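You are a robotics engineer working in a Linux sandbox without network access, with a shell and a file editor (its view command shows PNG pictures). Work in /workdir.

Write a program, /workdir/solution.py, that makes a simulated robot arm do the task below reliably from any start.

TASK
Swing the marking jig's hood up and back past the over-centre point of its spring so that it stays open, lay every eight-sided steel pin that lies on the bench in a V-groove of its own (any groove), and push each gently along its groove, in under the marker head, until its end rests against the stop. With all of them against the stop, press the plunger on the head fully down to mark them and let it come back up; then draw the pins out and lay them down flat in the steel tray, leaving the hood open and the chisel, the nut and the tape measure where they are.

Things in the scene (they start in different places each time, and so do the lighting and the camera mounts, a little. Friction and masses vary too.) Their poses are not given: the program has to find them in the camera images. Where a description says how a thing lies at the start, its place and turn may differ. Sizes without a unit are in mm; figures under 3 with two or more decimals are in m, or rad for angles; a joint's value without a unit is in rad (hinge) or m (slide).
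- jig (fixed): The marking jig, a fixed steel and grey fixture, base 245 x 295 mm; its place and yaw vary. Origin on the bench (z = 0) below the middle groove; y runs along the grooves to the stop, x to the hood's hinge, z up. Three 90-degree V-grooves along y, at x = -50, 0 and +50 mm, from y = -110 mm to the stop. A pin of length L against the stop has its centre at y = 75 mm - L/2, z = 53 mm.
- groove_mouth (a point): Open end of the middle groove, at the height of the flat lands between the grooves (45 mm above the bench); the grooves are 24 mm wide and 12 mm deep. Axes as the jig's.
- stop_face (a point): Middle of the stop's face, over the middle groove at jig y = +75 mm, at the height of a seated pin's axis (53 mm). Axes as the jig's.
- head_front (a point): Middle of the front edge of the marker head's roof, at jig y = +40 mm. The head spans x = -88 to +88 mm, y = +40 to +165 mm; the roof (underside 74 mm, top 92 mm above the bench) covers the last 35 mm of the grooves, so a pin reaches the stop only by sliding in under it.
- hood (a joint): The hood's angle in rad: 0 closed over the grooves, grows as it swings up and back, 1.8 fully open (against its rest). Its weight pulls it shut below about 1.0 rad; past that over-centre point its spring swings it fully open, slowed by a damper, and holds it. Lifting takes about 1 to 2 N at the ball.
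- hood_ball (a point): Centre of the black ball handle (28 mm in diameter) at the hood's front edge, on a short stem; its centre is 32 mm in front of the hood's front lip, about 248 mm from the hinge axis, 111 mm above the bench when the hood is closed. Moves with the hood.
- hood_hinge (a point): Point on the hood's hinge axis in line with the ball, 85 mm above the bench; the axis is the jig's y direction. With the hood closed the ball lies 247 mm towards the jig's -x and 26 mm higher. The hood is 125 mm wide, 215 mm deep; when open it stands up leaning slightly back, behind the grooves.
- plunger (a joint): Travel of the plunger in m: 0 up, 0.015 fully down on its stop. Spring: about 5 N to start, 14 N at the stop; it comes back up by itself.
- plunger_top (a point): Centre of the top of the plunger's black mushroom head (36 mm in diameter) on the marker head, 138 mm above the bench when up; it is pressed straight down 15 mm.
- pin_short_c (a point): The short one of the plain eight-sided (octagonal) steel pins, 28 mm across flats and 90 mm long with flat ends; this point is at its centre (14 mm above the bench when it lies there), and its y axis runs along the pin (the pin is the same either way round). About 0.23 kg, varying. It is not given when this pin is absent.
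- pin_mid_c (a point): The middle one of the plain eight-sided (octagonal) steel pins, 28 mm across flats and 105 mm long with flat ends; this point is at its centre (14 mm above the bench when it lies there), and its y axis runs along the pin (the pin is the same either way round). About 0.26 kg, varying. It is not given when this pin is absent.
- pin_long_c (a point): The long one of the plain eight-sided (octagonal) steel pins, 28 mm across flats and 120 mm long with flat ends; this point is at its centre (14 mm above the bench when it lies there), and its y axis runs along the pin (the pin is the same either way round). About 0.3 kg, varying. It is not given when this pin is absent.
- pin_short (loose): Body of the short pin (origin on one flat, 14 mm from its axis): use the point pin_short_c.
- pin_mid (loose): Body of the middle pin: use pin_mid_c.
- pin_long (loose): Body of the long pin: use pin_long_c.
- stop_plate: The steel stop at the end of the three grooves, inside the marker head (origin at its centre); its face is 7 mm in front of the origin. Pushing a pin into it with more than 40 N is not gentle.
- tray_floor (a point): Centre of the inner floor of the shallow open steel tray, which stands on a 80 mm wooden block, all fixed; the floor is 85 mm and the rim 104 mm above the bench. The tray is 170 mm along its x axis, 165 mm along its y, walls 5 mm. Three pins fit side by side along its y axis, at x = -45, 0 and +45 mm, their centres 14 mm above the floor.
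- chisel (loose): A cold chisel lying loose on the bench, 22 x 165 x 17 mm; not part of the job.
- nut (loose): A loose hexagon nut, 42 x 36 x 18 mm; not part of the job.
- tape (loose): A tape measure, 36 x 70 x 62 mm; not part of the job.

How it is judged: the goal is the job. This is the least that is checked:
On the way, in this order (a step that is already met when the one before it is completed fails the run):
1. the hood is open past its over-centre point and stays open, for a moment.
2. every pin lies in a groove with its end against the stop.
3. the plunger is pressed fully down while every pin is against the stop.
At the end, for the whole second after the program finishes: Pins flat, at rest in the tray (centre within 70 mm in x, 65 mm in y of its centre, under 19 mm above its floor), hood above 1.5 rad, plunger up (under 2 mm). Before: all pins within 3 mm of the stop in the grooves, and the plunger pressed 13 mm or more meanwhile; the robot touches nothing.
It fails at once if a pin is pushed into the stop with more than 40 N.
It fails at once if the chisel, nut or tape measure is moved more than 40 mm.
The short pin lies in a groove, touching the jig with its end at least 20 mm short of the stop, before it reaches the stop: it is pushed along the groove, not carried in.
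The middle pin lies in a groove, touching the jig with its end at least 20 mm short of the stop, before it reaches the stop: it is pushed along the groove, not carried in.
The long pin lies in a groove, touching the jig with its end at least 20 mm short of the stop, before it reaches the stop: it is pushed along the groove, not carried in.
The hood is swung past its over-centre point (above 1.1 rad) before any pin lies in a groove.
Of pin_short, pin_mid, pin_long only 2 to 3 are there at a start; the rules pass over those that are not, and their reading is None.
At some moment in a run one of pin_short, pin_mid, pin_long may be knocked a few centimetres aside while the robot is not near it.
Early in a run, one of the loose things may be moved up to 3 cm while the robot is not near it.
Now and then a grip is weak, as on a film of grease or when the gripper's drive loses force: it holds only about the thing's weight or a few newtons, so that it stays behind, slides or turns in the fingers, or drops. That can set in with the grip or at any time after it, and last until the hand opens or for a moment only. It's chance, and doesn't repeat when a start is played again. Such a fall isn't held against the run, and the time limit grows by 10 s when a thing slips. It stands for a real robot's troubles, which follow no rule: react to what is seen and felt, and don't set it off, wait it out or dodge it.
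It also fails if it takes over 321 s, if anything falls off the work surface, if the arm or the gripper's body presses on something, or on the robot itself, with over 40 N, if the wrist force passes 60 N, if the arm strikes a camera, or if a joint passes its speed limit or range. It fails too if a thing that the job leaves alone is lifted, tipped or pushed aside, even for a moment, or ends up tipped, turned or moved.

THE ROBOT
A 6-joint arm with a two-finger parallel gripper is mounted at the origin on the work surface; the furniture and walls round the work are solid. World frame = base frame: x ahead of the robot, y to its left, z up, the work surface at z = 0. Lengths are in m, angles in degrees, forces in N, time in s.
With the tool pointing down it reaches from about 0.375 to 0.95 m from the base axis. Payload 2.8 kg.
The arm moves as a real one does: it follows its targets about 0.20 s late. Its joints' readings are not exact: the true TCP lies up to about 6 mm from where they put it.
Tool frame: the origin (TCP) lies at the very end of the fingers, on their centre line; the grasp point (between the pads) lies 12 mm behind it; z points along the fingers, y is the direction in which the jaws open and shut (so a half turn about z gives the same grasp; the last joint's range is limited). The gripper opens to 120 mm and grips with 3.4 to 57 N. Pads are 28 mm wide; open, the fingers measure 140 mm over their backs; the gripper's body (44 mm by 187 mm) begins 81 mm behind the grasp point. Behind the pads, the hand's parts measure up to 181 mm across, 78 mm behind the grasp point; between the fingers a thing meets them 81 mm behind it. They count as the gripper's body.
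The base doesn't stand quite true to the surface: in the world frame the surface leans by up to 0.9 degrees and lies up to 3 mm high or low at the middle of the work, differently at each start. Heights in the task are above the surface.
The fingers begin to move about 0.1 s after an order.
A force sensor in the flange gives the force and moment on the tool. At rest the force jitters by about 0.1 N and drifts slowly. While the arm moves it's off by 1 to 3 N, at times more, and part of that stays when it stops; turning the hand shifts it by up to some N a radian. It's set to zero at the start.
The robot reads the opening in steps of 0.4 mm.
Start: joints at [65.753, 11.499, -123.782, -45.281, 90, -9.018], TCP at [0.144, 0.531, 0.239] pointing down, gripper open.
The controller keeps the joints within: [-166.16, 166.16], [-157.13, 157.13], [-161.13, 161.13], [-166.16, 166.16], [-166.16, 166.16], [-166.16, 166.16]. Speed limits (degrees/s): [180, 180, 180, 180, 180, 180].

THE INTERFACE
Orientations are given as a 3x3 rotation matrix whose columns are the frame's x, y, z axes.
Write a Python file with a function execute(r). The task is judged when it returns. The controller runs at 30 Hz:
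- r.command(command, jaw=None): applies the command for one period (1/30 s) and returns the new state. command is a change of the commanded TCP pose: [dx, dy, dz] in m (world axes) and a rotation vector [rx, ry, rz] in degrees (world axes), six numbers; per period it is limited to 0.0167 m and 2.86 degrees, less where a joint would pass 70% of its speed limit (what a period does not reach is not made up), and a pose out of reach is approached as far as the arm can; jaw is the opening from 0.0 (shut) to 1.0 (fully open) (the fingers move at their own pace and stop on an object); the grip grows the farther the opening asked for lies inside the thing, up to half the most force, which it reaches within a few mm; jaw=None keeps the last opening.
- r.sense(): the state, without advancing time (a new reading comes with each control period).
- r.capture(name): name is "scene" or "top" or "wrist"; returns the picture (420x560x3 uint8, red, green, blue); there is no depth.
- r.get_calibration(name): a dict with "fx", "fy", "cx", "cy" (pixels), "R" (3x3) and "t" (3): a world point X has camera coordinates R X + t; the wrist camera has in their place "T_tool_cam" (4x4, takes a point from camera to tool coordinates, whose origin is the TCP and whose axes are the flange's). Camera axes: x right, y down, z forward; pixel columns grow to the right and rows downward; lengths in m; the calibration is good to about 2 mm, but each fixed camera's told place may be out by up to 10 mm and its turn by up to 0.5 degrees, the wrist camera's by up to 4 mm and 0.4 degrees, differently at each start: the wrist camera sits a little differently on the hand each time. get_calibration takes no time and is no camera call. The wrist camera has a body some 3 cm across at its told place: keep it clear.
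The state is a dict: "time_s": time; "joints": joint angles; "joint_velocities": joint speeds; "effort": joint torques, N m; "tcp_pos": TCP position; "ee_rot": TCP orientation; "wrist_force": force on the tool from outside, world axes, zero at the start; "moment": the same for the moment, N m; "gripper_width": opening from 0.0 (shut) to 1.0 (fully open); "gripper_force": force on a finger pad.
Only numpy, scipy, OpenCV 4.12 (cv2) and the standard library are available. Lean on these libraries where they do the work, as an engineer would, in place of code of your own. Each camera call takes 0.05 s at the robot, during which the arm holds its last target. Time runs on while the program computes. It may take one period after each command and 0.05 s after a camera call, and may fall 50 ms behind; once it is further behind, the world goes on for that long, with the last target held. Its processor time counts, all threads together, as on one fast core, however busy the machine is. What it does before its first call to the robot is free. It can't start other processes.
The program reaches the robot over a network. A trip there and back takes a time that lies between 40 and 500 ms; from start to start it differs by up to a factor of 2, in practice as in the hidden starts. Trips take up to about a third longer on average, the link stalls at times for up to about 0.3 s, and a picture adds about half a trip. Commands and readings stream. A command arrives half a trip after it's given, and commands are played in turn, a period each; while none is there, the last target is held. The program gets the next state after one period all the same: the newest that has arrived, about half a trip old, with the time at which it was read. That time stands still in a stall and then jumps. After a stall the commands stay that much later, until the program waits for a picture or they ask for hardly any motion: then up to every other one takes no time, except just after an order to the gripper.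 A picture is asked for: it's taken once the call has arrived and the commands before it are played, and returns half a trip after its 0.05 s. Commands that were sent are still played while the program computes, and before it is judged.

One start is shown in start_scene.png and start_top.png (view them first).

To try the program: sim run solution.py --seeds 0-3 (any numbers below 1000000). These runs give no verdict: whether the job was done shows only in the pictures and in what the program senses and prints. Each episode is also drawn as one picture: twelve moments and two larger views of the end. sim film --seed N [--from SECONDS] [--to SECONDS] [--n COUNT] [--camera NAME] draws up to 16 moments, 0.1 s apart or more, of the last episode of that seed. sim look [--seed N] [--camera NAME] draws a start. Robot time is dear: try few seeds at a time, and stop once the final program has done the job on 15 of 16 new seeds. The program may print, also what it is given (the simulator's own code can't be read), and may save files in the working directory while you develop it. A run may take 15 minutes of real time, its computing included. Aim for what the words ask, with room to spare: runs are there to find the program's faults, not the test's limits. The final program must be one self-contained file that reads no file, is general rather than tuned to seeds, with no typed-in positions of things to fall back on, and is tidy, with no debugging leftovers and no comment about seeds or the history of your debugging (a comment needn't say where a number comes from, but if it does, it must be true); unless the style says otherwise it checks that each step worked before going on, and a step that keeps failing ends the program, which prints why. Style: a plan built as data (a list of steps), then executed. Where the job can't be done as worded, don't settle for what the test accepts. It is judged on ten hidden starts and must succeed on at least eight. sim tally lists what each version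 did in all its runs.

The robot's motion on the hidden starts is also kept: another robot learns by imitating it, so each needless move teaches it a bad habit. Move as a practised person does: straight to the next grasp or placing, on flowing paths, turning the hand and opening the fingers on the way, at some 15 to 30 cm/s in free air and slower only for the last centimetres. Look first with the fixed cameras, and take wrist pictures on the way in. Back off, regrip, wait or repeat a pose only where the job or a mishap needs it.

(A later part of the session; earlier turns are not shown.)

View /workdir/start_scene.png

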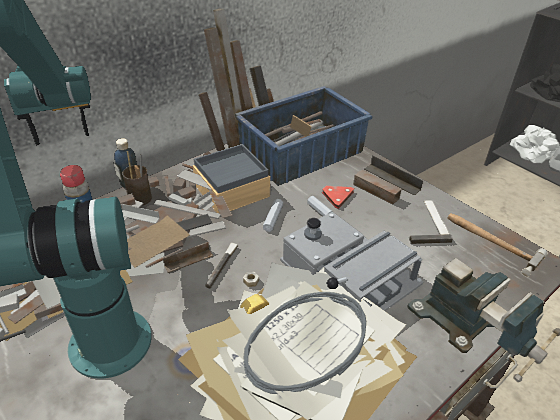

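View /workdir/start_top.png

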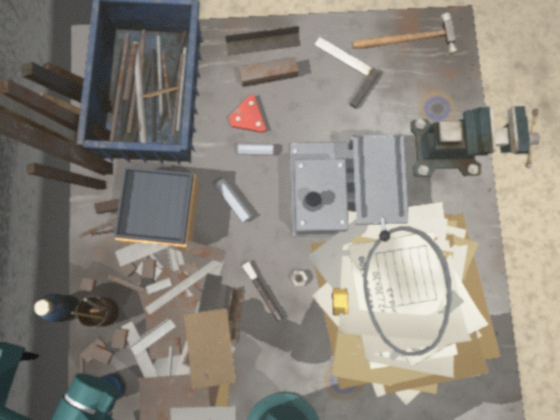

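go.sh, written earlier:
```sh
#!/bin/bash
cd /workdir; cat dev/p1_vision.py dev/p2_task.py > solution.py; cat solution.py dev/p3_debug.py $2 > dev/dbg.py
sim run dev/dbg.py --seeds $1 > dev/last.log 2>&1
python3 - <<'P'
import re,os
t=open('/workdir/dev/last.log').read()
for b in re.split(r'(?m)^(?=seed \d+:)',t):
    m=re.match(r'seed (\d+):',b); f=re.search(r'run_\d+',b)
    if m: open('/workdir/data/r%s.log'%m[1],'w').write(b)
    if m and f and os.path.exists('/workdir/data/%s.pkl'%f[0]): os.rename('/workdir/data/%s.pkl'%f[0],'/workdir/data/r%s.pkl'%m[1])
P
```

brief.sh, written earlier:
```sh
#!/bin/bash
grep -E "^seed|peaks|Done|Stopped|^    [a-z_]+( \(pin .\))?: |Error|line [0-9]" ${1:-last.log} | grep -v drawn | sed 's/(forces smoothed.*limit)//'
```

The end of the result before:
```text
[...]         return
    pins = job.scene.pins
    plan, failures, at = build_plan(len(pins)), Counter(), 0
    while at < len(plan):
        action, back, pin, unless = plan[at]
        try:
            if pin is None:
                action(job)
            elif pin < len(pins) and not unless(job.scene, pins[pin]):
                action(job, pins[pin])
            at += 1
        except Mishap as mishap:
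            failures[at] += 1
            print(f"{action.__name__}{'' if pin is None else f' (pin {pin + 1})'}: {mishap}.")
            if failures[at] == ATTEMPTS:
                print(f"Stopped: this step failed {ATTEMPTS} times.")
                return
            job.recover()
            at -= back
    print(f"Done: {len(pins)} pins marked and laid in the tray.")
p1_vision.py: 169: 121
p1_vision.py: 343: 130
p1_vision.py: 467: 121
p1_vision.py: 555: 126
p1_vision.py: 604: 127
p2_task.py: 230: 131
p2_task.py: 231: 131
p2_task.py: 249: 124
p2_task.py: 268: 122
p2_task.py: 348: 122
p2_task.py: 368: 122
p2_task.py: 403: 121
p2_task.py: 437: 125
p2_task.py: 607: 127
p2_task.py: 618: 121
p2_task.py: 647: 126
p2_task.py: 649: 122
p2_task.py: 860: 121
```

```bash
cd /workdir; cat -n dev/p2_task.py | sed -n 1,520p
```

```bash
cd /workdir; cat -n dev/p2_task.py | sed -n 520,1000p
```

```bash
cd /workdir; cat -n dev/p1_vision.py | sed -n 1,330p
```

```bash
cd /workdir; cat -n dev/p1_vision.py | sed -n 330,640p; cat dev/p3_debug.py; cat dev/go.sh dev/brief.sh dev/ed.py
```

```text
     1	
     2	
     3	# ---------------------------------------------------------------- the arm
     4	
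     5	RATE = 30
     6	FULL_OPENING = 120 * MM
     7	FREE_SPEED, TURN_SPEED = 0.26, 65
     8	BUMP = 15  # N
     9	FACE_DOWN = pose(rotation=np.diag([1.0, -1.0, -1.0]))
    10	START = pose((0.144, 0.531, 0.239), turn("z", 65.753 + 9.018)) @ FACE_DOWN
    11	
    12	Waypoint = namedtuple("Waypoint", "pose speed opening", defaults=(FREE_SPEED, None))
    13	
    14	
    15	def hand_at(frame, position, yaw=0, pitch=0):
    16	    """The hand pointing down at a place in a frame, its camera on the side that yaw names."""
    17	    return frame @ pose(position, turn("z", yaw)) @ FACE_DOWN @ pose(rotation=turn("y", pitch))
    18	
    19	
    20	def shifted(T, offset):
    21	    return pose(offset) @ T
    22	
    23	
    24	def between(a, b, shares):
    25	    """Poses on the straight way from a to b."""
    26	    shares = np.atleast_1d(shares)[:, None]
    27	    swing = Rotation.from_matrix(b[:3, :3] @ a[:3, :3].T).as_rotvec()
    28	    T = np.tile(np.eye(4), (len(shares), 1, 1))
    29	    T[:, :3, :3] = Rotation.from_rotvec(shares * swing).as_matrix() @ a[:3, :3]
    30	    T[:, :3, 3] = a[:3, 3] + shares * (b[:3, 3] - a[:3, 3])
    31	    return T
    32	
    33	
    34	def distance(a, b):
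    35	    return np.linalg.norm(a[:3, 3] - b[:3, 3])
    36	
    37	
    38	def angle(a, b):
    39	    return np.degrees(Rotation.from_matrix(b[:3, :3] @ a[:3, :3].T).magnitude())
    40	
    41	
    42	def wrist_joint(T):
    43	    """Roughly the last joint's angle with the hand pointing down at T."""
    44	    x, y = T[:2, 3]
    45	    base = np.degrees(np.arctan2(y, x) - np.arcsin(0.087 / np.hypot(x, y)))
    46	    return (base - heading(T) + 180) % 360 - 180
    47	
    48	
    49	class Arm:
    50	    """Smooth moves, moves by feel, and pictures."""
    51	
    52	    def __init__(self, robot):
    53	        self.robot, self.target, self.state = robot, START, robot.sense()
    54	        self.zero = self.force  # the force last read with the hand free
    55	        self.slack = 0  # periods in a row without force on the pads
    56	        self.lens = robot.get_calibration("wrist")
    57	        self.mount = calibrate_wrist(robot.capture("wrist"), self.lens, self.opening)
    58	
    59	    @property
    60	    def hand(self):
    61	        return pose(self.state["tcp_pos"], self.state["ee_rot"])
    62	
    63	    @property
    64	    def opening(self):
    65	        return self.state["gripper_width"] * FULL_OPENING
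    66	
    67	    @property
    68	    def force(self):
    69	        return np.array(self.state["wrist_force"])
    70	
    71	    @property
    72	    def load(self):
    73	        return np.linalg.norm(self.force - self.zero)
    74	
    75	    @property
    76	    def holding(self):
    77	        return 24 * MM < self.opening < 33 * MM and self.slack < 5
    78	
    79	    def send(self, T, opening=None):
    80	        swing = Rotation.from_matrix(T[:3, :3] @ self.target[:3, :3].T).as_rotvec(degrees=True)
    81	        jaw = None if opening is None else opening / FULL_OPENING
    82	        self.state = self.robot.command(np.r_[T[:3, 3] - self.target[:3, 3], swing], jaw)
    83	        self.target = T
    84	        self.slack = self.slack + 1 if self.state["gripper_force"] < 0.2 else 0
    85	
    86	    def wait(self, seconds, until=lambda: False):
    87	        for _ in range(round(seconds * RATE)):
    88	            if until():
    89	                return True
    90	            self.send(self.target)
    91	        return until()
    92	
    93	    def settle(self, tolerance=3 * MM):
    94	        """Waits for the arm to catch up. If it fell short of its target, goes on from where it is."""
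    95	        def arrived():
    96	            self.guard(BUMP)
    97	            return (distance(self.hand, self.target) < tolerance
    98	                    and np.abs(self.state["joint_velocities"]).max() < tolerance / MM)
    99	
   100	        if not self.wait(1.5, arrived) and distance(self.hand, self.target) > tolerance:
   101	            self.target = self.hand
   102	
   103	    def set_opening(self, opening, until, seconds=1.2):
   104	        self.send(self.target, opening)
   105	        return self.wait(seconds, until)
   106	
   107	    def follow(self, waypoints, holding=False, force_limit=BUMP, blend=0.45):
   108	        """Runs through waypoints without stopping; stops at a bump, or if the held thing is lost."""
   109	        poses, orders, width = [self.target[None]], {}, int(blend * RATE) | 1
   110	        for T, speed, opening in waypoints:
   111	            last, so_far = poses[-1][-1], sum(map(len, poses))
   112	            if opening is not None:
   113	                orders[0 if so_far == 1 else so_far + width // 2] = opening
   114	            n = int(max(distance(last, T) / speed, angle(last, T) / TURN_SPEED) * RATE) + 1
   115	            poses.append(between(last, T, np.arange(1, n + 1) / n))
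   116	        poses = np.pad(np.concatenate(poses), ((width // 2,) * 2, (0, 0), (0, 0)), "edge")
   117	        window = np.hanning(width + 2)[1:-1]
   118	        poses = ndimage.convolve1d(poses, window / window.sum(), axis=0, mode="nearest")
   119	        poses[:, :3, :3] = Rotation.from_matrix(poses[:, :3, :3]).as_matrix()
   120	        allowance = self.load  # for a contact that is being left
   121	        for i, T in enumerate(poses[1:]):
   122	            self.send(T, orders.get(i))
   123	            if holding:
   124	                self.check_hold()
   125	            if i > RATE / 2:
   126	                allowance = min(allowance, self.load)
   127	            self.guard(force_limit + allowance)
   128	
   129	    def check_hold(self):
   130	        if not self.holding:
   131	            raise Mishap("it slipped from the fingers")
   132	
   133	    def guard(self, limit):
   134	        """At a bump, takes the target back at once to a little short of where the hand is."""
   135	        if self.load > limit:
   136	            back = shifted(self.hand, 2 * MM * (self.force - self.zero) / self.load)
   137	            n = int(max(distance(self.target, back) / 0.012, angle(self.target, back) / 2)) + 1
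   138	            for T in between(self.target, back, np.arange(1, n + 1) / n):
   139	                self.send(T)
   140	            raise Mishap("the hand met something on its way")
   141	
   142	    def feel(self, direction, speed, reach, threshold, zero):
   143	        """Creeps on until the force against the motion passes threshold; gives the TCP there, or None."""
   144	        start, stale = self.target, 0
   145	        while distance(self.target, start) < reach:
   146	            stamp = self.state["time_s"]
   147	            self.send(shifted(self.target, direction * speed / RATE * (stale < 2)))
   148	            stale = stale + 1 if self.state["time_s"] == stamp else 0
   149	            if (zero - self.force) @ direction > threshold:
   150	                contact = self.hand[:3, 3]
   151	                self.send(shifted(self.target, direction * min((contact - self.target[:3, 3]) @ direction, 0)))
   152	                return contact
   153	        return None
   154	
   155	    def look(self):
   156	        """A wrist picture, taken at rest, with the hand itself masked out."""
   157	        self.settle(5 * MM)
   158	        image = self.robot.capture("wrist")
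   159	        self.state = self.robot.sense()
   160	        self.zero = self.force
   161	        view = View(image, self.lens, self.hand @ self.mount)
   162	        for box in hand_boxes(self.opening):
   163	            view.cover(apply(self.hand, box_corners(box)))
   164	        return view
   165	
   166	    def look_from_above(self):
   167	        lens = self.robot.get_calibration("top")
   168	        return View(self.robot.capture("top"), lens, np.linalg.inv(pose(lens["t"], lens["R"])))
   169	
   170	
   171	# ---------------------------------------------------------------- what is known of the scene
   172	
   173	FIRM_GRIP, LIGHT_GRIP = mm(23, 27)  # a light grip lets the ball turn and give in the pads
   174	NARROW = 38 * MM  # leaves room round a pin between its neighbours
   175	TIP_BELOW_AXIS = 5 * MM
   176	PAD_HALF_WIDTH = 14 * MM
   177	# Scores from which a sighting counts: of a covered pin, of one in a groove, and of a bare one.
   178	GLIMPSED, IN_GROOVE = 0.32, 0.42
   179	LIKELY, SEEN, SURE = 0.54, 0.62, 0.72
   180	
   181	
   182	@dataclass(eq=False)
   183	class Pin:
   184	    pose: np.ndarray
   185	    length: float = PIN_LENGTHS[1]
   186	    known: str = "roughly"  # or "exactly", "as left" (not seen since), "covered" (by the scrap), "held", "lost"
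   187	    seen_whole: bool = False  # whether a picture has shown its length
   188	    measured: bool = False  # whether the stop has confirmed its length
   189	    hidden: bool = False  # whether it has so far only been glimpsed under the scrap
   190	    unloaded: bool = False  # whether it has been laid in the tray
   191	    groove: float = None  # the x of the groove it is meant for
   192	    misses: list = field(default_factory=list)  # the grasps that have failed to get hold of it
   193	    view: View = None  # the picture that showed it last
   194	    grip: np.ndarray = None  # its pose in the tool frame while it is held
   195	
   196	    @property
   197	    def box(self):
   198	        return np.outer((-1, 1), (self.length / 2, PIN_RADIUS, PIN_RADIUS))
   199	
   200	    @property
   201	    def placed(self):
   202	        return self.known not in ("held", "lost")
   203	
   204	    @property
   205	    def corners(self):
   206	        return apply(self.pose, np.vstack([PIN_CORNERS + end for end in axis_points(self.length)[[0, -1]]]))
   207	
   208	    def untried(self, sightings):
   209	        """Separate sightings, best first, marked down where the fingers have already missed it."""
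   210	        return separate(s._replace(score=s.score - 0.15 * sum(distance(s.pose, T) < 0.02 for T in self.misses))
   211	                        for s in sightings)
   212	
   213	    def hand_for(self, place):
   214	        """The hand's pose that brings the held pin to place, as level as the hand can make it."""
   215	        tilt = np.degrees(np.arcsin(self.grip[2, 0]))
   216	        pitch = np.clip(tilt, -35, 35) if abs(tilt) > 3 else 0
   217	        return place @ FACE_DOWN @ pose(rotation=turn("y", pitch)) @ pose(-self.grip[:3, 3] * (1, 0, 1))
   218	
   219	
   220	def axis_points(length):
   221	    return np.outer(np.linspace(-0.5, 0.5, 9), (length, 0, 0))
   222	
   223	
   224	def surface_points(box, spacing):
   225	    axes = [np.linspace(a, b, int(np.ceil((b - a) / spacing)) + 1) for a, b in np.transpose(box)]
   226	    points = np.array(list(product(*axes)))
   227	    return points[box_distance(box, points) > -1e-6]
   228	
   229	
   230	FINGER_POINTS = Edges([rectangle(-14, 14, 0, 10, z) for z in range(0, -81, -16)] + [rectangle(-14, 14, 21, 31, -81)], 0.007).points
   231	BODY_POINTS = np.vstack([Edges([rectangle(-22, 22, -94, 94, -90)], 0.005).points, box_corners(mm((-22, -94, -90), (22, 94, -125))),
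   232	                         Edges([line((0, -94, -90), (0, 94, -90)), rectangle(-22, 22, -94, 94, -160)], 0.02).points,
   233	                         surface_points(mm((58, -45, -182), (98, -5, -142)), 0.02)])
   234	
   235	
   236	def hand_points(opening):
   237	    """Points on and between the fingers, on the body and on the camera (tool frame); for one opening or many."""
   238	    half = np.multiply.outer(opening, (0, 0.5, 0))[..., None, :]
   239	    finger = np.concatenate([FINGER_POINTS + half, mm((-14, 0, 0), (14, 0, 0)) + 0.45 * half], -2)
   240	    body = np.broadcast_to(BODY_POINTS, (*finger.shape[:-2], *BODY_POINTS.shape))
   241	    return np.concatenate([finger, finger * (1, -1, 1), body], -2)
   242	
   243	
   244	def grasp_options():
   245	    """Ways to grip a pin, easiest first: rows of (cost, along, aside, lean, pitch, turned end for end).
   246	
   247	    With the hand aside of the pin the fingers open wider, and slide the pin to their middle as they close.
   248	    """
   249	    options = np.stack(np.meshgrid(span(44, 4), span(42, 6), span(15, 5), (-30, -15, 0, 15, 30), (0, 1)), -1).reshape(-1, 5)
   250	    along, aside, lean, pitch, turned = abs(options.T)
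   251	    cost = along + 0.5 * aside + 0.02 * along * aside + 1.5 * lean + 1.5 * pitch + 12 * turned
   252	    return np.c_[cost, options][np.argsort(cost, kind="stable")]
   253	
   254	
   255	GRASP_OPTIONS = grasp_options()
   256	
   257	
   258	class Scene:
   259	    """The poses of the jig, the tray and the pins, and room for the hand among them."""
   260	
   261	    def __init__(self, top):
   262	        (self.jig, self.tray, self.crate), matches = zip(find_jig(top), find_tray(top), find_crate(top))
   263	        if min(matches) < 0.45:
   264	            raise Mishap("the top camera does not show the jig, the tray and the crate")
   265	        self.jig_from_above = self.jig  # in the top camera's own, slightly wrong, frame
   266	        self.hood = 0.0
   267	        self.pins = [Pin(T) for T in find_plain_pins(top, self.on_free_bench)]
   268	        tints = [top.blueness.take(top.pixel(top.project(apply(pin.pose, axis_points(0.07))))).max() for pin in self.pins]
   269	        self.tint = max(np.mean(tints), 0.045) if tints else 0.06  # how blue the pins look in this light
   270	        self.pins.sort(key=lambda pin: -box_distance(CRATE_BOX, local(self.crate, pin.pose[:3, 3])))
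   271	
   272	    def on_free_bench(self, points):
   273	        return ((box_distance(PIN_AREA, points) < 0) & (box_distance(BASE_BOX, local(self.jig, points)) > 0.008)
   274	                & (box_distance(TRAY_BOX, local(self.tray, points)) > 0.008))
   275	
   276	    def on_bench(self, view, T):
   277	        """A pin's pose, moved along the line of sight: the bench tells its height better than one picture does."""
   278	        return along_sight(view, T, [0.65 * (PIN_RADIUS - local(self.jig, T[:3, 3])[2]) / MM])[0]
   279	
   280	    def scrap_corner(self):
   281	        """The corner of the pins' area that the scrap overhangs."""
   282	        return self.at_height(PIN_AREA[0] + mm(65, 305, 0), PIN_RADIUS)
   283	
   284	    def covered_pin(self, views, pin, lengths):
   285	        """The best sighting under the scrap of a pin that is none of the others."""
   286	        bodies = [apply(other.pose, box_corners(other.box * (1.15, 1.3, 1.3))) for other in self.others(pin)]
   287	        bodies += [apply(frame, surface_points(box, 0.03))
   288	                   for frame, box in ((self.tray, TRAY_BOX), (self.jig, BASE_BOX), (self.jig, HEAD_BOX))]
   289	        views = [view.without(bodies) for view in views]
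   290	        guesses = pose(self.scrap_corner(), self.jig[:3, :3]) @ nudges(range(-70, 140, 14), range(-92, 95, 14),
< truncated lines 291-297 >
...r other in self.others(pin))
   298	                and self.resting(pin)(T[None], pin.length)[0]][:2]
   299	
   300	    def at_height(self, point, height):
   301	        """The place at a height above the bench, over or under point."""
   302	        return point + UP * (height - local(self.jig, point)[2])
   303	
   304	    def solids(self, pins=()):
   305	        hood = hood_pose(self.jig, self.hood)
   306	        return ([(self.jig, box) for box in (BASE_BOX, BLOCK_BOX, ROOF_BOX, *HEAD_WALLS, PLUNGER_BOX, HINGE_BOX)]
   307	                + [(hood, box) for box in HOOD_BOXES] + [(self.tray, box) for box in TRAY_SOLIDS]
   308	                + [(self.crate, CRATE_BOX)] + [(pin.pose, pin.box * (1, *shape)) for pin in pins if pin.known != "held"
   309	                                               for shape in ((1, 0.55), (0.55, 1))])
   310	
   311	    def gaps(self, poses, points, pins=()):
   312	        """For each pose, the distance of each point that it carries from the nearest solid."""
   313	        cloud = points.reshape(-1, 3)
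   314	        world, extent = apply_each(poses, points), apply_each(poses, box_corners((cloud.min(0), cloud.max(0))))
   315	        gaps = np.full(world.shape[:2], 0.03)
   316	        for T, (low, high) in self.solids(pins):
   317	            corners = local(T, extent)
   318	            near = ((corners.max(1) > low - 0.03) & (corners.min(1) < high + 0.03)).all(1)
   319	            if near.any():
   320	                gaps[near] = np.minimum(gaps[near], box_distance((low, high), local(T, world[near])))
   321	        return gaps
   322	
   323	    def room(self, poses, points, pins=()):
   324	        return self.gaps(poses, points, pins).min(1)
   325	
   326	    def raised(self, T, opening, margin=0.015):
   327	        """T, lifted as far as it takes for the hand to have room."""
   328	        poses = nudges(z=range(0, 150, 5)) @ T
   329	        return poses[np.argmax(np.minimum(self.room(poses, hand_points(opening)), margin))]
   330	
   331	    def route(self, start, goal, opening, held=None):
   332	        """Waypoints on the shortest of a few simple ways from start to goal that leave room."""
   333	        points = hand_points(opening)
   334	        if held:
   335	            points = np.vstack([points, apply(held.grip, surface_points(held.box, 0.03))])
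   336	        margin = min(0.02, self.room(np.array([start, goal]), points).min() - 0.002)
   337	        line = between(start, goal, np.linspace(0, 1, 21))
   338	        heights = local(self.jig, line[:, :3, 3])[:, 2]
   339	        options = np.array(list(product((0, 3, 6, 10), (11, 14, 17, 20), (0, 0.13, 0.17, 0.22, 0.3), range(4))))
   340	        knots = options[:, :2].astype(int)
   341	        swerves = mm((0, 0, 0), (-50, 0, 0), (0, 70, 0), (0, 160, 0)) @ self.jig[:3, :3].T
   342	        offsets = np.maximum(options[:, 2:3] - heights[knots], 0)[..., None] * UP + swerves[options[:, 3:].astype(int)]
   343	        corners = np.concatenate([np.tile(start[:3, 3], (len(options), 1, 1)), line[knots][..., :3, 3] + offsets,
   344	                                  np.tile(goal[:3, 3], (len(options), 1, 1))], 1)
   345	        lengths = np.linalg.norm(np.diff(corners, axis=1), axis=2).sum(1)
   346	        for margin, i in product((margin, margin / 3), np.unique(lengths.round(5), return_index=True)[1]):
   347	            way = [*map(shifted, line[knots[i]], offsets[i]), goal]
   348	            legs = (between(a, b, np.linspace(0, 1, int(distance(a, b) / 0.025) + 3)) for a, b in zip([start, *way], way))
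   349	            if all(self.room(leg, points).min() >= margin for leg in legs):
   350	                return [Waypoint(T) for T in way]
   351	        raise Mishap("there is no clear way for the hand")
   352	
   353	    def others(self, pin):
   354	        return [other for other in self.pins if other is not pin]
   355	
   356	    def resting(self, pin):
   357	        """A test of the poses in which pin could lie: clear of other things, and borne at both halves.
   358	
   359	        Poses along a groove are left to find_pins_in_grooves, since an empty groove looks much like a pin.
   360	        """
   361	        def possible(poses, length):
   362	            axis = axis_points(length)
   363	            x, y, z = local(self.jig, apply_each(poses, axis)).transpose(2, 0, 1)
   364	            gaps = np.minimum(self.gaps(poses, axis, self.others(pin)) - PIN_RADIUS, (z - PIN_RADIUS) / 2)
   365	            along_groove = (abs(x[..., None] - GROOVES).max(1).min(1) < 0.011) & (y[:, 4] < ROOF_Y) & (z[:, 4] < 0.09)
   366	            borne = np.maximum(gaps[:, :4].min(1), gaps[:, 5:].min(1)) < 0.005
   367	            centres = poses[:, :3, 3]
   368	            in_reach = (box_distance(WORK_AREA, centres) < 0) | (box_distance(TRAY_BOX, local(self.tray, centres)) < 0.02)
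   369	            return (gaps.min(1) > -0.006) & borne & in_reach & ~along_groove
   370	        return possible
   371	
   372	    def free_grooves(self, pin):
   373	        return [x for x in GROOVES if all(self.groove_of(other) != x for other in self.others(pin))]
   374	
   375	    def groove_of(self, pin):
   376	        """The x of the groove in which the pin lies, or None."""
   377	        x, y, z = local(self.jig, pin.pose[:3, 3])
   378	        groove = GROOVES[abs(GROOVES - x).argmin()]
   379	        aligned = abs(pin.pose[:3, 0] @ self.jig[:3, 1]) > 0.99
   380	        return groove if aligned and abs(groove - x) < 0.006 and abs(z - SEATED_Z) < 0.01 and abs(y) < 0.11 else None
   381	
   382	    def at_stop(self, pin):
   383	        end = local(self.jig, pin.pose[:3, 3])[1] + pin.length / 2
   384	        return pin.known == "exactly" and pin.measured and self.groove_of(pin) is not None and end > STOP_Y - 0.005
   385	
   386	    def in_tray(self, pin):
   387	        """Whether the pin is known to lie flat between the tray's walls."""
   388	        ends = local(self.tray, apply(pin.pose, axis_points(pin.length)[[0, -1]])) - (0, 0, TRAY_FLOOR_Z + PIN_RADIUS)
   389	        return (pin.known == "exactly" and abs(ends[:, :2]).max() < 0.082
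   390	                and abs(ends[:, 2].mean()) < 0.006 and np.ptp(ends[:, 2]) < 0.012)
   391	
   392	    def only(self, view, pin):
   393	        """The view without the other pins, and without the grooves' mouths, which look like pins' ends."""
   394	        return view.without([apply(self.jig, box_corners(MOUTH_BOX)),
   395	                             *(other.corners for other in self.others(pin) if other.placed)])
   396	
   397	    def sight_again(self, view, pin):
   398	        """A sighting of a pin where it was left or, if that is clearly better, where a knock has put it."""
   399	        view, length, groove = self.only(view, pin), pin.length, self.groove_of(pin)
   400	        near, spread = pin.pose @ nudges(span(6, 2), span(4, 2)), (3, 2, 2, 0.3, 1, 2)
   401	
   402	        def round_about(height):
   403	            return find_pins([view], self.at_height(pin.pose[:3, 3], height), 0.07, [length], self.resting(pin), 3, True)
   404	
   405	        if groove is None:
   406	            here = best_sighting([view], length, near, spread, bare_score)
   407	            moved = round_about(TRAY_RIM_Z) if here.score < SURE else []
   408	        else:
   409	            here = best_sighting([view.without([apply(self.jig, box_corners(ROOF_BOX))])], length, near, spread)
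   410	            moved = find_pins_in_grooves(view, self.jig, self.free_grooves(pin), [length]) if here.score < SEEN else []
   411	            if here.score < GLIMPSED:
   412	                moved += [s for height in mm(64, 98) for s in round_about(height) if s.score > SEEN]
   413	        return max([here, *(s for s in moved if s.score > max(LIKELY, here.score + 0.15))], key=by_score)
   414	
   415	    def follow_in_tray(self, view, pin):
   416	        score, T, _ = self.sight_again(view, pin)
   417	        if score < LIKELY - 0.1:
   418	            pin.known = "lost"
   419	        elif distance(T, pin.pose) > 0.008:
   420	            pin.pose = T
   421	
   422	    def place_in_tray(self, pin, opening):
   423	        """The first place, side by side with the others, that has room for pin and fingers; and whether one has."""
   424	        yaw = min((-180, -90, 0, 90), key=lambda a: abs(heading(self.tray) + a - heading(self.jig) + 90))
   425	        across = (*((45, -45, 0) if len(self.pins) > 2 else (28, -28)), *span(60, 4))
   426	        places = self.tray @ pose(rotation=turn("z", yaw)) @ nudges(y=across, z=[(TRAY_FLOOR_Z + PIN_RADIUS) / MM])
   427	        outline = surface_points(pin.box * (1, 1, 0), 0.01)
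   428	        room = self.room(places, outline, self.others(pin))
   429	        both = np.minimum(room, self.room(places @ pin.hand_for(np.eye(4)), hand_points(opening), self.others(pin)))
   430	        roomy = both.max() > 0.001
   431	        return places[np.argmax(both > 0.001) if roomy else room.argmax()], roomy
   432	
   433	    def facing(self, pin, hand):
   434	        """The pin's pose, turned end for end if that saves the wrist some turning on the way to a groove."""
   435	        groove = heading(self.jig) - 90
   436	        return min(pin.pose @ nudges(yaw=(0, 180)),
   437	                   key=lambda T: abs(wrist_joint(T) - wrist_joint(hand)) + 1.5 * abs((heading(T) - groove + 180) % 360 - 180)
   438	                   + 1000 * (abs(wrist_joint(T)) > 155))
   439	
   440	    def plan_grasp(self, pin, hand):
   441	        """The hand's pose and opening for the easiest grip that has room, also above it; None if there is none."""
   442	        facing, on_bench = self.facing(pin, hand), local(self.jig, pin.pose[:3, 3])[2] < 0.022
   443	        gap = 0.022 if pin.known == "covered" else 0.007 if on_bench else 0.0035 if pin.unloaded else 0.005
   444	        view = pin.view if on_bench and pin.known == "exactly" else None
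   445	        _, along, aside, lean, pitch, turned = GRASP_OPTIONS.T
   446	        allowed = (abs(along) * MM < pin.length / 2 - 0.012) & ((turned == 0) | (abs(wrist_joint(facing)) > 25))
   447	        wanted = 7 * MM
   448	        if self.groove_of(pin) is not None:
   449	            front = local(self.jig, apply(facing, np.outer(along, (MM, 0, 0))))[:, 1] + PAD_HALF_WIDTH
   450	            allowed &= (aside == 0) & (lean == 0) & (pitch == 0) & (turned == 0) & (front < ROOF_Y - 9 * MM)
   451	            wanted = 0
   452	        flanks = (axis_points(pin.length)[:, None] + mm((0, -14, -6), (0, 14, -6))).reshape(-1, 3)
   453	        best = np.inf, None
   454	        for batch in np.split(GRASP_OPTIONS[allowed][:4000], [1, 20, *range(100, 4000, 150)]):
   455	            if not len(batch) or batch[0, 0] > best[0]:
   456	                break
   457	            cost, along, aside, lean, pitch, turned = batch.T
   458	            opening = np.minimum(2 * (abs(aside) * MM + PIN_RADIUS + gap), FULL_OPENING)
   459	            poses = np.tile(np.eye(4), (len(batch), 1, 1))
   460	            poses[:, :3, :3] = turn("zyx", np.c_[180 * turned, pitch, lean]) @ FACE_DOWN[:3, :3]
   461	            lowest_corner = abs(poses[:, 2, 0]) * PAD_HALF_WIDTH + abs(poses[:, 2, 1]) * (opening / 2 + 0.01)
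   462	            depth = np.minimum(TIP_BELOW_AXIS, PIN_RADIUS - 0.003 - lowest_corner)
   463	            poses[:, :3, 3] = np.c_[along * MM, aside * MM, -depth]
   464	            too_high = depth < 0.003
   465	            poses = facing @ poses
   466	            room = self.room(poses, hand_points(opening), self.others(pin))
   467	            slid = self.room(facing @ nudges(y=aside), flanks, self.others(pin))
   468	            cost = cost + np.where((room < 0) | too_high | (aside != 0) & (slid < 0.003), np.inf,
   469	                                   8 * np.maximum(wanted - room, 0) / MM)
   470	            for miss in pin.misses:
   471	                cost += 30 * (abs(local(miss, poses[:, :3, 3])[:, 0]) < 0.022) * (distance(miss, facing) < 0.06)
   472	            if view:
   473	                cost += 80 * np.maximum(clutter(view, poses, opening, facing) - 0.15, 0)
   474	            for i in np.argsort(cost):
   475	                if cost[i] >= best[0]:
   476	                    break
   477	                if self.room(nudges(z=(80, 160)) @ poses[i], hand_points(opening[i])).min() > 0:
   478	                    best = cost[i], (poses[i], opening[i])
   479	        return best[1]
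   480	
   481	    def standoff(self, grasp, opening):
   482	        """A sideways shift that keeps the hand well off the crate's rim on the way down to a grasp and up again."""
   483	        points = local(self.crate, apply(grasp, hand_points(opening)))
   484	        gaps = box_distance(CRATE_BOX, points)
   485	        nearest = points[gaps.argmin()]
   486	        away = self.crate[:3, :2] @ (nearest - np.clip(nearest, *CRATE_BOX))[:2]
   487	        return away / (np.linalg.norm(away) + 1e-9) * max(0.016 - gaps.min(), 0)
   488	
   489	
   490	def clutter(view, poses, openings, pin_pose):
   491	    """For each pose, how much of the ground that a finger lands on or sweeps is not bare bench."""
   492	    across = np.outer(openings / 2 + 0.014, np.linspace(0, 1, 24))
   493	    strip = (across[:, :, None, None] * (0, 1, 0) + mm(*product(span(16, 8), [0], [-4]))).reshape(len(poses), -1, 3)
   494	    widths = []
   495	    for side in (1, -1):
   496	        ground = apply_each(poses, strip * (1, side, 1))
   497	        pixel = view.pixel(view.project(ground))
   498	        counted = abs(local(pin_pose, ground)[..., 1]) > PIN_RADIUS + 0.008
   499	        odd = view.not_bench.take(pixel) * view.clear.take(pixel)
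   500	        widths.append((odd * counted).mean(1) * across[:, -1])
   501	    return np.minimum(np.maximum(*widths) / 0.013, 1)
   502	
   503	
   504	# ---------------------------------------------------------------- the steps
   505	
   506	class Job:
   507	    """The steps of the job. Each raises Mishap if it did not have its effect."""
   508	
   509	    def __init__(self, robot):
   510	        self.arm = Arm(robot)
   511	        self.scene = Scene(self.arm.look_from_above())
   512	        self.departure = []  # waypoints that take the hand clear of where it is; the next move begins with them
   513	
   514	    def travel(self, goal, opening=None, held=None, then=()):
   515	        """Leaves the last place, crosses to goal and runs on through the waypoints in then."""
   516	        start = self.departure[-1].pose if self.departure else self.arm.target
   517	        widest = max(opening or 0, self.arm.opening)
   518	        if widest > self.arm.opening and self.scene.room(start[None], hand_points(widest))[0] < 0.008:
   519	            way = [*self.scene.route(start, goal, self.arm.opening), Waypoint(goal, opening=opening)]
   520	        else:
```

```text
   520	        else:
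   521	            way = self.scene.route(start, goal, widest, held)
   522	            way[0] = way[0]._replace(opening=opening)
   523	        waypoints, self.departure = [*self.departure, *way, *then], []
   524	        self.arm.follow(waypoints, holding=held is not None)
   525	
   526	    def leave_upwards(self, height, first=()):
   527	        start = first[-1].pose if first else self.arm.target
   528	        top = max(self.scene.at_height(start[:3, 3], height)[2], start[2, 3] + 0.005)
   529	        self.departure = [*first, Waypoint(shifted(start, UP * (top - start[2, 3])), 0.18)]
   530	
   531	    def recover(self):
   532	        """After a mishap: lets go of nothing that is still held, and plans to leave upwards."""
   533	        arm = self.arm
   534	        arm.wait(0.4)
   535	        for pin in self.scene.pins:
   536	            if pin.known == "held":
   537	                pin.pose = arm.hand @ pin.grip
   538	                if not arm.holding:
   539	                    pin.known = "lost"
   540	        if not any(pin.known == "held" for pin in self.scene.pins) and 20 * MM < arm.opening < NARROW - MM:
   541	            arm.set_opening(NARROW, lambda: arm.opening > NARROW - 3 * MM)
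   542	        if not self.departure:
   543	            self.leave_upwards(0.15)
   544	
   545	    # ---- the hood
   546	
   547	    def survey_jig(self):
   548	        """Refines the jig on the way to the ball, and with it all that the top camera found."""
   549	        scene = self.scene
   550	        self.travel(hand_at(scene.jig, mm(-70, 0, 200)), 52 * MM)
   551	        guesses = scene.jig @ nudges(span(24, 3), span(24, 3), (-8, -3, 2))
   552	        jig, match = align(self.arm.look(), SHUT_JIG, guesses, (5, 5, 5, 0.5, 0.5, 1.5))
   553	        if match < 0.5:
   554	            raise Mishap("the wrist camera does not show the jig")
   555	        correction = jig @ np.linalg.inv(scene.jig)
   556	        scene.jig, scene.tray, scene.crate = jig, correction @ scene.tray, correction @ scene.crate
   557	        for pin in scene.pins:
   558	            pin.pose = correction @ pin.pose
   559	
   560	    def open_hood(self):
   561	        """Grips the ball, swings it along its arc past the over-centre point and lets the spring take over."""
   562	        arm, scene = self.arm, self.scene
   563	        if self.departure:
   564	            arm.wait(1.0)
   565	            scene.hood = hood_angle(arm.look(), scene.jig)
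   566	            if scene.hood > 1.5:
   567	                return
   568	        scene.hood = 0.0
   569	        arc = [hand_at(scene.jig, local(scene.jig, apply(hood_pose(scene.jig, a), BALL)) - mm(0, 0, 12))
   570	               for a in np.linspace(0, 1.25, 15)]
   571	        self.travel(shifted(arc[0], 0.05 * UP), 52 * MM, then=[Waypoint(arc[0], 0.1)])
   572	        arm.settle(4 * MM)
   573	        self.close_fingers(LIGHT_GRIP, 5)
   574	        arm.follow([Waypoint(T, 0.15) for T in arc[1:]], holding=True, force_limit=35)
   575	        arm.wait(0.1)
   576	        arm.set_opening(52 * MM, lambda: arm.opening > 48 * MM)
   577	        arm.wait(0.1)
   578	        scene.hood = HOOD_OPEN
   579	        if hood_angle(arm.look(), scene.jig) < 1.2:
   580	            raise Mishap("the hood did not swing open")
   581	
   582	    # ---- finding pins
   583	
   584	    def look_under_scrap(self):
   585	        """Takes two low, slanting pictures of the corner of the bench that the scrap overhangs."""
   586	        scene, views = self.scene, []
   587	        for yaw in (-40, -12):
   588	            view_pose = hand_at(pose(scene.scrap_corner(), turn("z", yaw)), mm(102, -25, 92), pitch=-50)
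   589	            self.travel(scene.raised(view_pose, 0.08), 0.08)
   590	            views.append(self.arm.look())
   591	        return views
   592	
   593	    def find_covered_pins(self):
   594	        """Adds the pins that the top camera could not see. They are taken first, while the view is fresh."""
   595	        scene, views = self.scene, self.look_under_scrap()
   596	        while len(scene.pins) < 3:
   597	            score, T, length = scene.covered_pin(views, None, PIN_LENGTHS)
   598	            if score < (GLIMPSED if len(scene.pins) == 2 else GLIMPSED / 2):
   599	                break
   600	            scene.pins.insert(0, Pin(T, length, "covered", hidden=True))
   601	        if len(scene.pins) < 2:
   602	            raise Mishap("fewer than two pins can be seen")
   603	
   604	    def lengths_for(self, pin):
   605	        if pin.measured:
   606	            return [pin.length]
   607	        return [length for length in PIN_LENGTHS if not any(p.measured and p.length == length for p in self.scene.others(pin))]
   608	
   609	    def seen_lengths(self, pin):
   610	        return [pin.length] if pin.seen_whole else self.lengths_for(pin)
   611	
   612	    def search(self, pin):
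   613	        """Looks for a pin that has fallen or been moved: round its last place first, then farther and farther off."""
   614	        scene, last = self.scene, pin.pose
   615	        if not pin.hidden and self.look_round(pin, last[:3, 3]):
   616	            return
   617	        scrap = scene.scrap_corner()
   618	        places = [scrap, scene.tray[:3, 3], *apply(scene.jig, mm((0, 280, 0), (0, 0, 0), (-150, 170, 0), (200, 150, 0)))]
   619	        places.sort(key=lambda place: np.linalg.norm((place - last[:3, 3])[:2]))
   620	        for place in [scrap] if pin.hidden else scene.stray_pins(self.arm.look_from_above(), pin) + places:
   621	            if self.look_low(pin) if place is scrap else self.look_round(pin, place):
   622	                return
   623	        pin.pose = last
   624	        if pin.grip is None and len(scene.pins) > 2:
   625	            scene.pins.remove(pin)
   626	            raise Mishap("no pin is to be found there, so it is taken for a false sighting")
   627	        raise Mishap("the pin cannot be found")
   628	
   629	    def look_low(self, pin):
   630	        """Looks for a pin under the scrap; tells whether it was found."""
   631	        sighting = self.scene.covered_pin(self.look_under_scrap(), pin, self.seen_lengths(pin))
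   632	        score, T, length = pin.untried([sighting])[0]
   633	        if score > (GLIMPSED / 2 if pin.hidden else GLIMPSED):
   634	            pin.pose, pin.length, pin.known = T, length, "covered"
   635	        return pin.known == "covered"
   636	
   637	    def look_round(self, pin, place):
   638	        """Looks for a pin within a hand's length of a place, at any height; tells whether it was found."""
   639	        scene, lengths = self.scene, self.seen_lengths(pin)
   640	        x, y, _ = local(scene.jig, place)
   641	        yaw = -90 if y < ROOF_Y else np.clip(heading(self.arm.target) - heading(scene.jig), -110, 20)
   642	        self.travel(scene.raised(hand_at(scene.jig, (x, y, 0.2), yaw) @ pose(mm(-30, 25, 0)), 0.11), 0.11)
   643	        view = scene.only(self.arm.look(), pin)
   644	        sightings = find_pins_in_grooves(view, scene.jig, scene.free_grooves(pin), lengths) if y < 0.15 else []
   645	        for height in mm(18, 62, 105, 40, 84):
   646	            if all(sighting.score < SURE for sighting in sightings):
   647	                sightings += find_pins([view], scene.at_height(place, height), 0.17, lengths, scene.resting(pin), fallen=True)
   648	        for score, pin.pose, pin.length in pin.untried(sightings)[:3]:
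   649	            if score > IN_GROOVE if scene.groove_of(pin) is not None else score > LIKELY and self.look_closely(pin, view):
   650	                pin.known = "exactly"
   651	                return True
   652	        return False
   653	
   654	    def look_closely(self, pin, *earlier):
   655	        """Looks at a pin from above its grasp, since it may have been knocked; tells whether it is there."""
   656	        scene, centre, lengths = self.scene, pin.pose[:3, 3], self.seen_lengths(pin)
   657	        grasp, opening = scene.plan_grasp(pin, self.arm.target) or (scene.facing(pin, self.arm.target), 0)
   658	        level = pose(centre - grasp[:3, 1] * local(grasp, centre)[1], turn("z", heading(grasp)))
   659	        opening = max(opening, 52 * MM)
   660	        self.travel(scene.raised(hand_at(level, mm(-25, 0, 105)), opening, 0.01), opening)
   661	        pin.view = view = self.arm.look()
   662	        if box_distance(CRATE_BOX, local(scene.crate, centre)) < 0.11:
   663	            crate, match = align(view, CRATE, scene.crate @ nudges(span(4, 2), span(8, 2)), (2, 3, 1, 0.1, 0.1, 0.5))
   664	            if match > 0.4:
   665	                scene.crate = crate
   666	        propped = bool(earlier) and scene.room(pin.pose[None], axis_points(pin.length), scene.others(pin))[0] < 0.022
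   667	        centre = centre if propped else scene.at_height(centre, PIN_RADIUS)
   668	        for radius in [0.02] if earlier else [0.02, 0.1]:
   669	            sightings = find_pins([*earlier, view], centre, radius, lengths, scene.resting(pin), 3, propped)
   670	            if sightings and sightings[0].score > (LIKELY if earlier else SEEN):
   671	                _, T, pin.length = sightings[0]
   672	                pin.pose, pin.known, pin.seen_whole = T if propped else scene.on_bench(view, T), "exactly", True
   673	                return True
   674	        return False
   675	
   676	    # ---- handling pins
   677	
   678	    def close_fingers(self, opening, force):
   679	        """Closes on a thing; if the grip feels weak, lets go and closes once more."""
   680	        arm = self.arm
   681	        for _ in range(2):
   682	            firm = arm.set_opening(opening, lambda: arm.state["gripper_force"] > force or arm.opening < 25 * MM)
   683	            if not 25 * MM < arm.opening < 33 * MM:
   684	                raise Mishap("the fingers did not close on it")
   685	            if firm:
   686	                return
   687	            arm.set_opening(NARROW, lambda: arm.opening > NARROW - 2 * MM)
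   688	        raise Mishap("the grip is too weak")
   689	
   690	    def check_groove(self, pin, view):
   691	        """Follows a pin that has been knocked since it was left in its groove. One out of sight counts as there."""
   692	        scene, left = self.scene, pin.pose
   693	        score, moved, _ = scene.sight_again(view, pin)
   694	        if score > LIKELY and distance(moved, left) > 0.01:
   695	            pin.pose = moved
   696	            if scene.groove_of(pin) is None:
   697	                if not self.look_closely(pin, view):
   698	                    pin.pose = left
   699	            else:  # the edge of the hand's shadow can pass for a pin's end, but it moves with the hand
   700	                pin.pose = left
   701	                self.travel(shifted(self.arm.target, scene.jig[:3, :3] @ mm(0, -30, 0)))
   702	                if distance(scene.sight_again(self.arm.look(), pin).pose, moved) < 0.005:
   703	                    pin.pose = moved
   704	        pin.known = "exactly"
   705	
   706	    def locate(self, pin):
   707	        """Makes sure of a pin's place, on the way to it."""
   708	        if pin.known == "lost":
   709	            self.search(pin)
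   710	        elif pin.known == "as left":
   711	            self.travel(hand_at(self.scene.jig, (pin.groove, ROOF_Y - 0.005, 0.155), -90), NARROW)
   712	            self.check_groove(pin, self.arm.look())
   713	        elif pin.known == "roughly" and not self.look_closely(pin):
   714	            pin.known = "lost"
   715	            raise Mishap("the pin is not where it was")
   716	
   717	    def take(self, pin):
   718	        """Grips a pin wherever it lies; one that is under the marker head is to be drawn out first."""
   719	        arm, scene = self.arm, self.scene
   720	        if pin.known == "held":
   721	            return
   722	        choice = scene.plan_grasp(pin, arm.target)
   723	        if choice is None:
   724	            pin.known = "lost"
   725	            raise Mishap("there is no room for the fingers beside the pin")
   726	        grasp, opening = choice
   727	        on_block = box_distance(BLOCK_BOX, local(scene.jig, pin.pose[:3, 3])) < 0.02
   728	        height = local(scene.jig, pin.pose[:3, 3])[2]
   729	        pin.known, pin.view = "lost", None
   730	        pin.misses.append(grasp)
   731	        standoff = shifted(grasp, scene.standoff(grasp, opening))
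   732	        descent = [Waypoint(shifted(standoff, 0.038 * UP), 0.15), Waypoint(shifted(grasp, 0.022 * UP), 0.08),
   733	                   Waypoint(grasp, 0.06)]
   734	        above = shifted(standoff, (0.09 if on_block else 0.07) * UP)
   735	        self.travel(scene.raised(above, opening, 0.004), opening, then=descent)
   736	        arm.settle()
   737	        self.close_fingers(FIRM_GRIP, 15)
   738	        pin.misses.clear()
   739	        centre = pin.pose[:3, 3] - grasp[:3, 1] * local(grasp, pin.pose[:3, 3])[1]
   740	        axis = pin.pose[:3, 0] @ grasp[:3, :3]
   741	        tilt = np.degrees(np.arctan(-axis[2] / axis[0]))
   742	        pin.grip = pose(local(grasp, centre), turn("y", tilt)) @ FACE_DOWN
   743	        pin.known, pin.hidden = "held", False
   744	        under_roof = local(scene.jig, centre)[1] + pin.length / 2 - ROOF_Y + 0.012
   745	        if on_block and under_roof > 0:
   746	            first = Waypoint(shifted(grasp, scene.jig[:3, :3] @ (0, -under_roof, 0.0015)), 0.08)
   747	        else:
   748	            first = Waypoint(shifted(standoff, 0.025 * UP), 0.15)
   749	        self.leave_upwards(max(0.09, height + 0.055), [first])
   750	
   751	    def look_at_held(self, pin):
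   752	        """A picture with the pin in hand: updates how it sits in the fingers, and masks it out."""
   753	        view = self.arm.look()
   754	        self.arm.check_hold()
   755	        hand = self.arm.hand
   756	        pads = hand @ pose((0, 0, -TIP_BELOW_AXIS)) @ FACE_DOWN
   757	        pin.pose = find_held_pin(view, pads, hand @ pin.grip, pin.length)
   758	        pin.grip = np.linalg.inv(hand) @ pin.pose
   759	        view.cover(pin.corners)
   760	        return view
   761	
   762	    def lay(self, pin, place, floor, opening, wary=False):
   763	        """Lowers the held pin to place by feel and lets go; floor is the level the fingertips could touch.
   764	
   765	        A wary hand feels its way from the height of another pin's top.
   766	        """
   767	        arm, up = self.arm, self.scene.jig[:3, 2]
   768	        goal = pin.hand_for(place)
   769	        tips = local(place, apply(goal, mm((-14, 0, 0), (14, 0, 0))))[:, 2].min()
   770	        goal = shifted(goal, up * max(floor - tips, 0))
   771	        hanging = abs((goal @ pin.grip)[:3, 0] @ up) * pin.length / 2
   772	        last, speed = mm(30, 8) if wary else mm(3, 4)
   773	        zero = arm.force
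   774	        arm.follow([Waypoint(shifted(goal, up * (0.035 + hanging)), 0.17),
   775	                    Waypoint(shifted(goal, up * (last + hanging)), 0.07),
   776	                    Waypoint(shifted(goal, up * last), 0.025)], holding=True)
   777	        contact = arm.feel(-up, speed, last + 0.011, 4.5, zero)
   778	        arm.check_hold()
   779	        arm.set_opening(opening, lambda: arm.opening > opening - 2 * MM)
   780	        pin.pose, pin.known = place, "exactly"
   781	        if contact is None or (contact - goal[:3, 3]) @ up > 0.006:
   782	            pin.known = "lost"
   783	            raise Mishap("the pin did not come to rest where it should")
   784	
   785	    def longest(self, pin):
   786	        return max(self.seen_lengths(pin))
   787	
   788	    def place_in_groove(self, pin):
   789	        """Where to lay the held pin: with it and the hand just clear of the marker head's roof."""
   790	        y = ROOF_Y - (0.011 if pin.seen_whole else 0.018) - self.longest(pin) + pin.length / 2
   791	        places = in_groove(self.scene.jig, pin.groove, y) @ nudges(range(0, 40, 4))
   792	        hands = np.array([shifted(pin.hand_for(place), 0.015 * UP) for place in places])
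   793	        return places[np.argmax(np.minimum(self.scene.room(hands, hand_points(NARROW)), 0.009))]
   794	
   795	    def lay_in_groove(self, pin):
   796	        """Lays the pin in a free groove."""
   797	        scene = self.scene
   798	        laid = [other for other in scene.others(pin) if scene.groove_of(other) is not None]
   799	        choice = GROOVES[PIN_LENGTHS.index(self.longest(pin))]
   800	        pin.groove = min(scene.free_grooves(pin), key=lambda x: abs(x - choice))
   801	        self.travel(shifted(pin.hand_for(self.place_in_groove(pin)), 0.085 * UP), held=pin)
   802	        view = self.look_at_held(pin)
   803	        for other in laid:
   804	            view.cover(other.corners)
   805	        jig, match = align(view, OPEN_JIG, scene.jig @ nudges(span(3, 1.5), span(3, 1.5)), (2, 2, 2, 0.2, 0.2, 0.3))
   806	        if match > 0.3:
   807	            for other in laid:
   808	                other.pose = jig @ np.linalg.inv(scene.jig) @ other.pose
   809	            scene.jig = jig
   810	        self.lay(pin, self.place_in_groove(pin), LAND_Z - SEATED_Z, NARROW)
   811	
   812	    def push_to_stop(self, pin):
   813	        """Pushes on the pin's tail with the shut fingers until the stop is felt, which also measures the pin."""
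   814	        arm, scene = self.arm, self.scene
   815	
   816	        def behind(tail_y):
   817	            return hand_at(scene.jig, (pin.groove, tail_y - PAD_HALF_WIDTH, LAND_Z + 0.005), -90)
   818	
   819	        lengths = self.lengths_for(pin)
   820	        longest = self.longest(pin)
   821	        pin.known = "lost"
   822	        tail = behind(local(scene.jig, pin.pose[:3, 3])[1] - pin.length / 2 - 0.008)
   823	        dip = local(tail, apply(arm.target, mm((-14, 0, 0), (14, 0, 0))))[:, 2].max()
   824	        rise = [Waypoint(shifted(arm.target, (dip + 0.002) * UP), 0.04)] if dip > 0.0025 else []
   825	        arm.follow([*rise, Waypoint(tail, 0.12)], blend=0.35)
   826	        if not arm.set_opening(0, lambda: arm.opening < 20 * MM):
   827	            raise Mishap("the pin is not lying where it was laid")
   828	        zero = arm.force
   829	        arm.follow([Waypoint(behind(STOP_Y - longest - 0.004), 0.06)], blend=0.35)
   830	        contact = arm.feel(scene.jig[:3, 1], 11 * MM, longest - min(lengths) + 0.02, 7, zero)
   831	        self.leave_upwards(0.11, [Waypoint(shifted(arm.target, scene.jig[:3, :3] @ mm(0, -7, 3)), 0.05)])
   832	        if contact is None:
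   833	            raise Mishap("no stop was felt")
   834	        felt = STOP_Y - local(scene.jig, contact)[1] - PAD_HALF_WIDTH
   835	        length = min(lengths, key=lambda length: abs(length - felt))
   836	        if abs(length - felt) > 0.006:
   837	            raise Mishap("the pin stopped short of the stop")
   838	        pin.pose, pin.length = in_groove(scene.jig, pin.groove, STOP_Y - length / 2), length
   839	        pin.known, pin.measured = "exactly", True
   840	
   841	    def check_grooves(self):
   842	        """A look on the way to the plunger: the pins that were pushed in earlier must still be at the stop."""
   843	        self.travel(hand_at(self.scene.jig, PLUNGER + mm(0, -65, 25), -90))
   844	        view = self.arm.look()
   845	        for pin in self.scene.pins:
   846	            self.check_groove(pin, view)
   847	            if not self.scene.at_stop(pin):
   848	                raise Mishap("a pin is no longer against the stop")
   849	
   850	    def mark(self):
   851	        """Presses the plunger until its stop is felt, then lets it rise with the fingertips."""
   852	        arm, jig = self.arm, self.scene.jig
   853	        down, top = -jig[:3, 2], hand_at(jig, PLUNGER, -90)
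   854	        self.travel(shifted(top, -0.025 * down), 0, then=[Waypoint(shifted(top, -0.004 * down), 0.06)])
   855	        arm.settle(3 * MM)
   856	        touch = arm.feel(down, 10 * MM, 0.014, 3.5, arm.force)
   857	        if touch is None:
   858	            raise Mishap("the plunger was not felt")
   859	        depth = min((touch - top[:3, 3]) @ down, 0.003)
   860	        arm.follow([Waypoint(shifted(top, (depth + PLUNGER_TRAVEL - 0.0025) * down), 0.025)], force_limit=20, blend=0.25)
   861	        arm.wait(0.2)
   862	        bottom = arm.feel(down, 2.5 * MM, 0.009, 7, arm.force)
   863	        arm.wait(0.1)
   864	        self.departure = [Waypoint(shifted(top, -0.003 * down), 0.05), Waypoint(shifted(top, -0.022 * down), 0.12)]
   865	        if bottom is None or (bottom - touch) @ down < PLUNGER_TRAVEL - 0.002:
   866	            raise Mishap("the plunger did not go fully down")
   867	
   868	    def lay_in_tray(self, pin):
   869	        """Lays the pin beside those that are in the tray already, wherever a knock may have put them."""
   870	        scene, opening = self.scene, 34 * MM
   871	        place, _ = scene.place_in_tray(pin, opening)
   872	        self.travel(shifted(pin.hand_for(place), 0.065 * UP), held=pin)
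   873	        view, laid = self.look_at_held(pin), list(filter(scene.in_tray, scene.pins))
   874	        if not laid:
   875	            guesses = scene.tray @ nudges(span(14, 2), span(14, 2), span(4, 2))
   876	            tray, match = align(view, TRAY, guesses, (4, 4, 3, 0.3, 0.3, 1))
   877	            if match < 0.4:
   878	                raise Mishap("the wrist camera does not show the tray")
   879	            scene.tray = tray
   880	        for other in laid:
   881	            scene.follow_in_tray(view, other)
   882	        first_choice, (place, roomy) = place, scene.place_in_tray(pin, opening)
   883	        if distance(place, first_choice) > 0.02:
   884	            self.travel(shifted(pin.hand_for(place), 0.065 * UP), held=pin)
   885	        for other in scene.others(pin):
   886	            if scene.groove_of(other) is not None:
   887	                other.known = "as left"
   888	        self.lay(pin, place, -PIN_RADIUS, opening, wary=not (roomy and all(map(scene.in_tray, laid))))
   889	        pin.unloaded = True
   890	        self.leave_upwards(0.145)
   891	
   892	    def check_tray(self):
   893	        """The pins that have been laid in the tray must still lie flat in it."""
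   894	        scene = self.scene
   895	        if not all(scene.in_tray(pin) for pin in scene.pins if pin.unloaded):
   896	            raise Mishap("a pin does not lie flat in the tray")
   897	
   898	    def inspect(self):
   899	        """A last look, with the hand lifted clear: every pin flat in the tray, the hood still open."""
   900	        arm, scene = self.arm, self.scene
   901	        last = self.departure[-1].pose if self.departure else arm.target
   902	        self.travel(pose(scene.at_height(scene.tray[:3, 3], 0.2), last[:3, :3]), 0.11)
   903	        view = arm.look()
   904	        for pin in scene.pins:
   905	            scene.follow_in_tray(view, pin)
   906	            pin.unloaded = True
   907	        self.check_tray()
   908	        if hood_angle(arm.look_from_above(), scene.jig_from_above) < 1.5:
   909	            raise Mishap("the hood is no longer open")
   910	
   911	
   912	# ---------------------------------------------------------------- the plan
   913	
   914	# back: how many steps to go back after a mishap;
   915	# pin: which pin the step is for (it is passed over if there are not that many);
   916	# unless: a test of the pin that makes the step needless.
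   917	Step = namedtuple("Step", "action back pin unless", defaults=(0, None, None))
   918	ATTEMPTS = 5
   919	
   920	
   921	def steps_for(pin, actions, unless):
   922	    return [Step(action, back, pin, unless) for back, action in enumerate(actions)]
   923	
   924	
   925	def build_plan(pins_in_sight):
   926	    opening = [Step(Job.survey_jig), Step(Job.open_hood)]
   927	    if pins_in_sight < 3:
   928	        opening.append(Step(Job.find_covered_pins))
   929	    loading, unloading = [], []
   930	    for pin in range(3):
   931	        loading += steps_for(pin, [Job.locate, Job.take, Job.lay_in_groove, Job.push_to_stop], Scene.at_stop)
   932	        unloading += steps_for(pin, [Job.locate, Job.take, Job.lay_in_tray], Scene.in_tray)
   933	        unloading.append(Step(Job.check_tray, back=len(unloading)))
   934	    return [*opening, *loading, Step(Job.check_grooves, back=len(loading)), Step(Job.mark),
   935	            *unloading, Step(Job.inspect, back=len(unloading))]
   936	
   937	
   938	def execute(r):
   939	    try:
   940	        job = Job(r)
   941	    except Mishap as mishap:
   942	        print(f"Stopped before moving: {mishap}.")
   943	        return
   944	    pins = job.scene.pins
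   945	    plan, failures, at = build_plan(len(pins)), Counter(), 0
   946	    while at < len(plan):
   947	        action, back, pin, unless = plan[at]
   948	        try:
   949	            if pin is None:
   950	                action(job)
   951	            elif pin < len(pins) and not unless(job.scene, pins[pin]):
   952	                action(job, pins[pin])
   953	            at += 1
   954	        except Mishap as mishap:
   955	            failures[at] += 1
   956	            print(f"{action.__name__}{'' if pin is None else f' (pin {pin + 1})'}: {mishap}.")
   957	            if failures[at] == ATTEMPTS:
   958	                print(f"Stopped: this step failed {ATTEMPTS} times.")
   959	                return
   960	            job.recover()
   961	            at -= back
   962	    print(f"Done: {len(pins)} pins marked and laid in the tray.")
```

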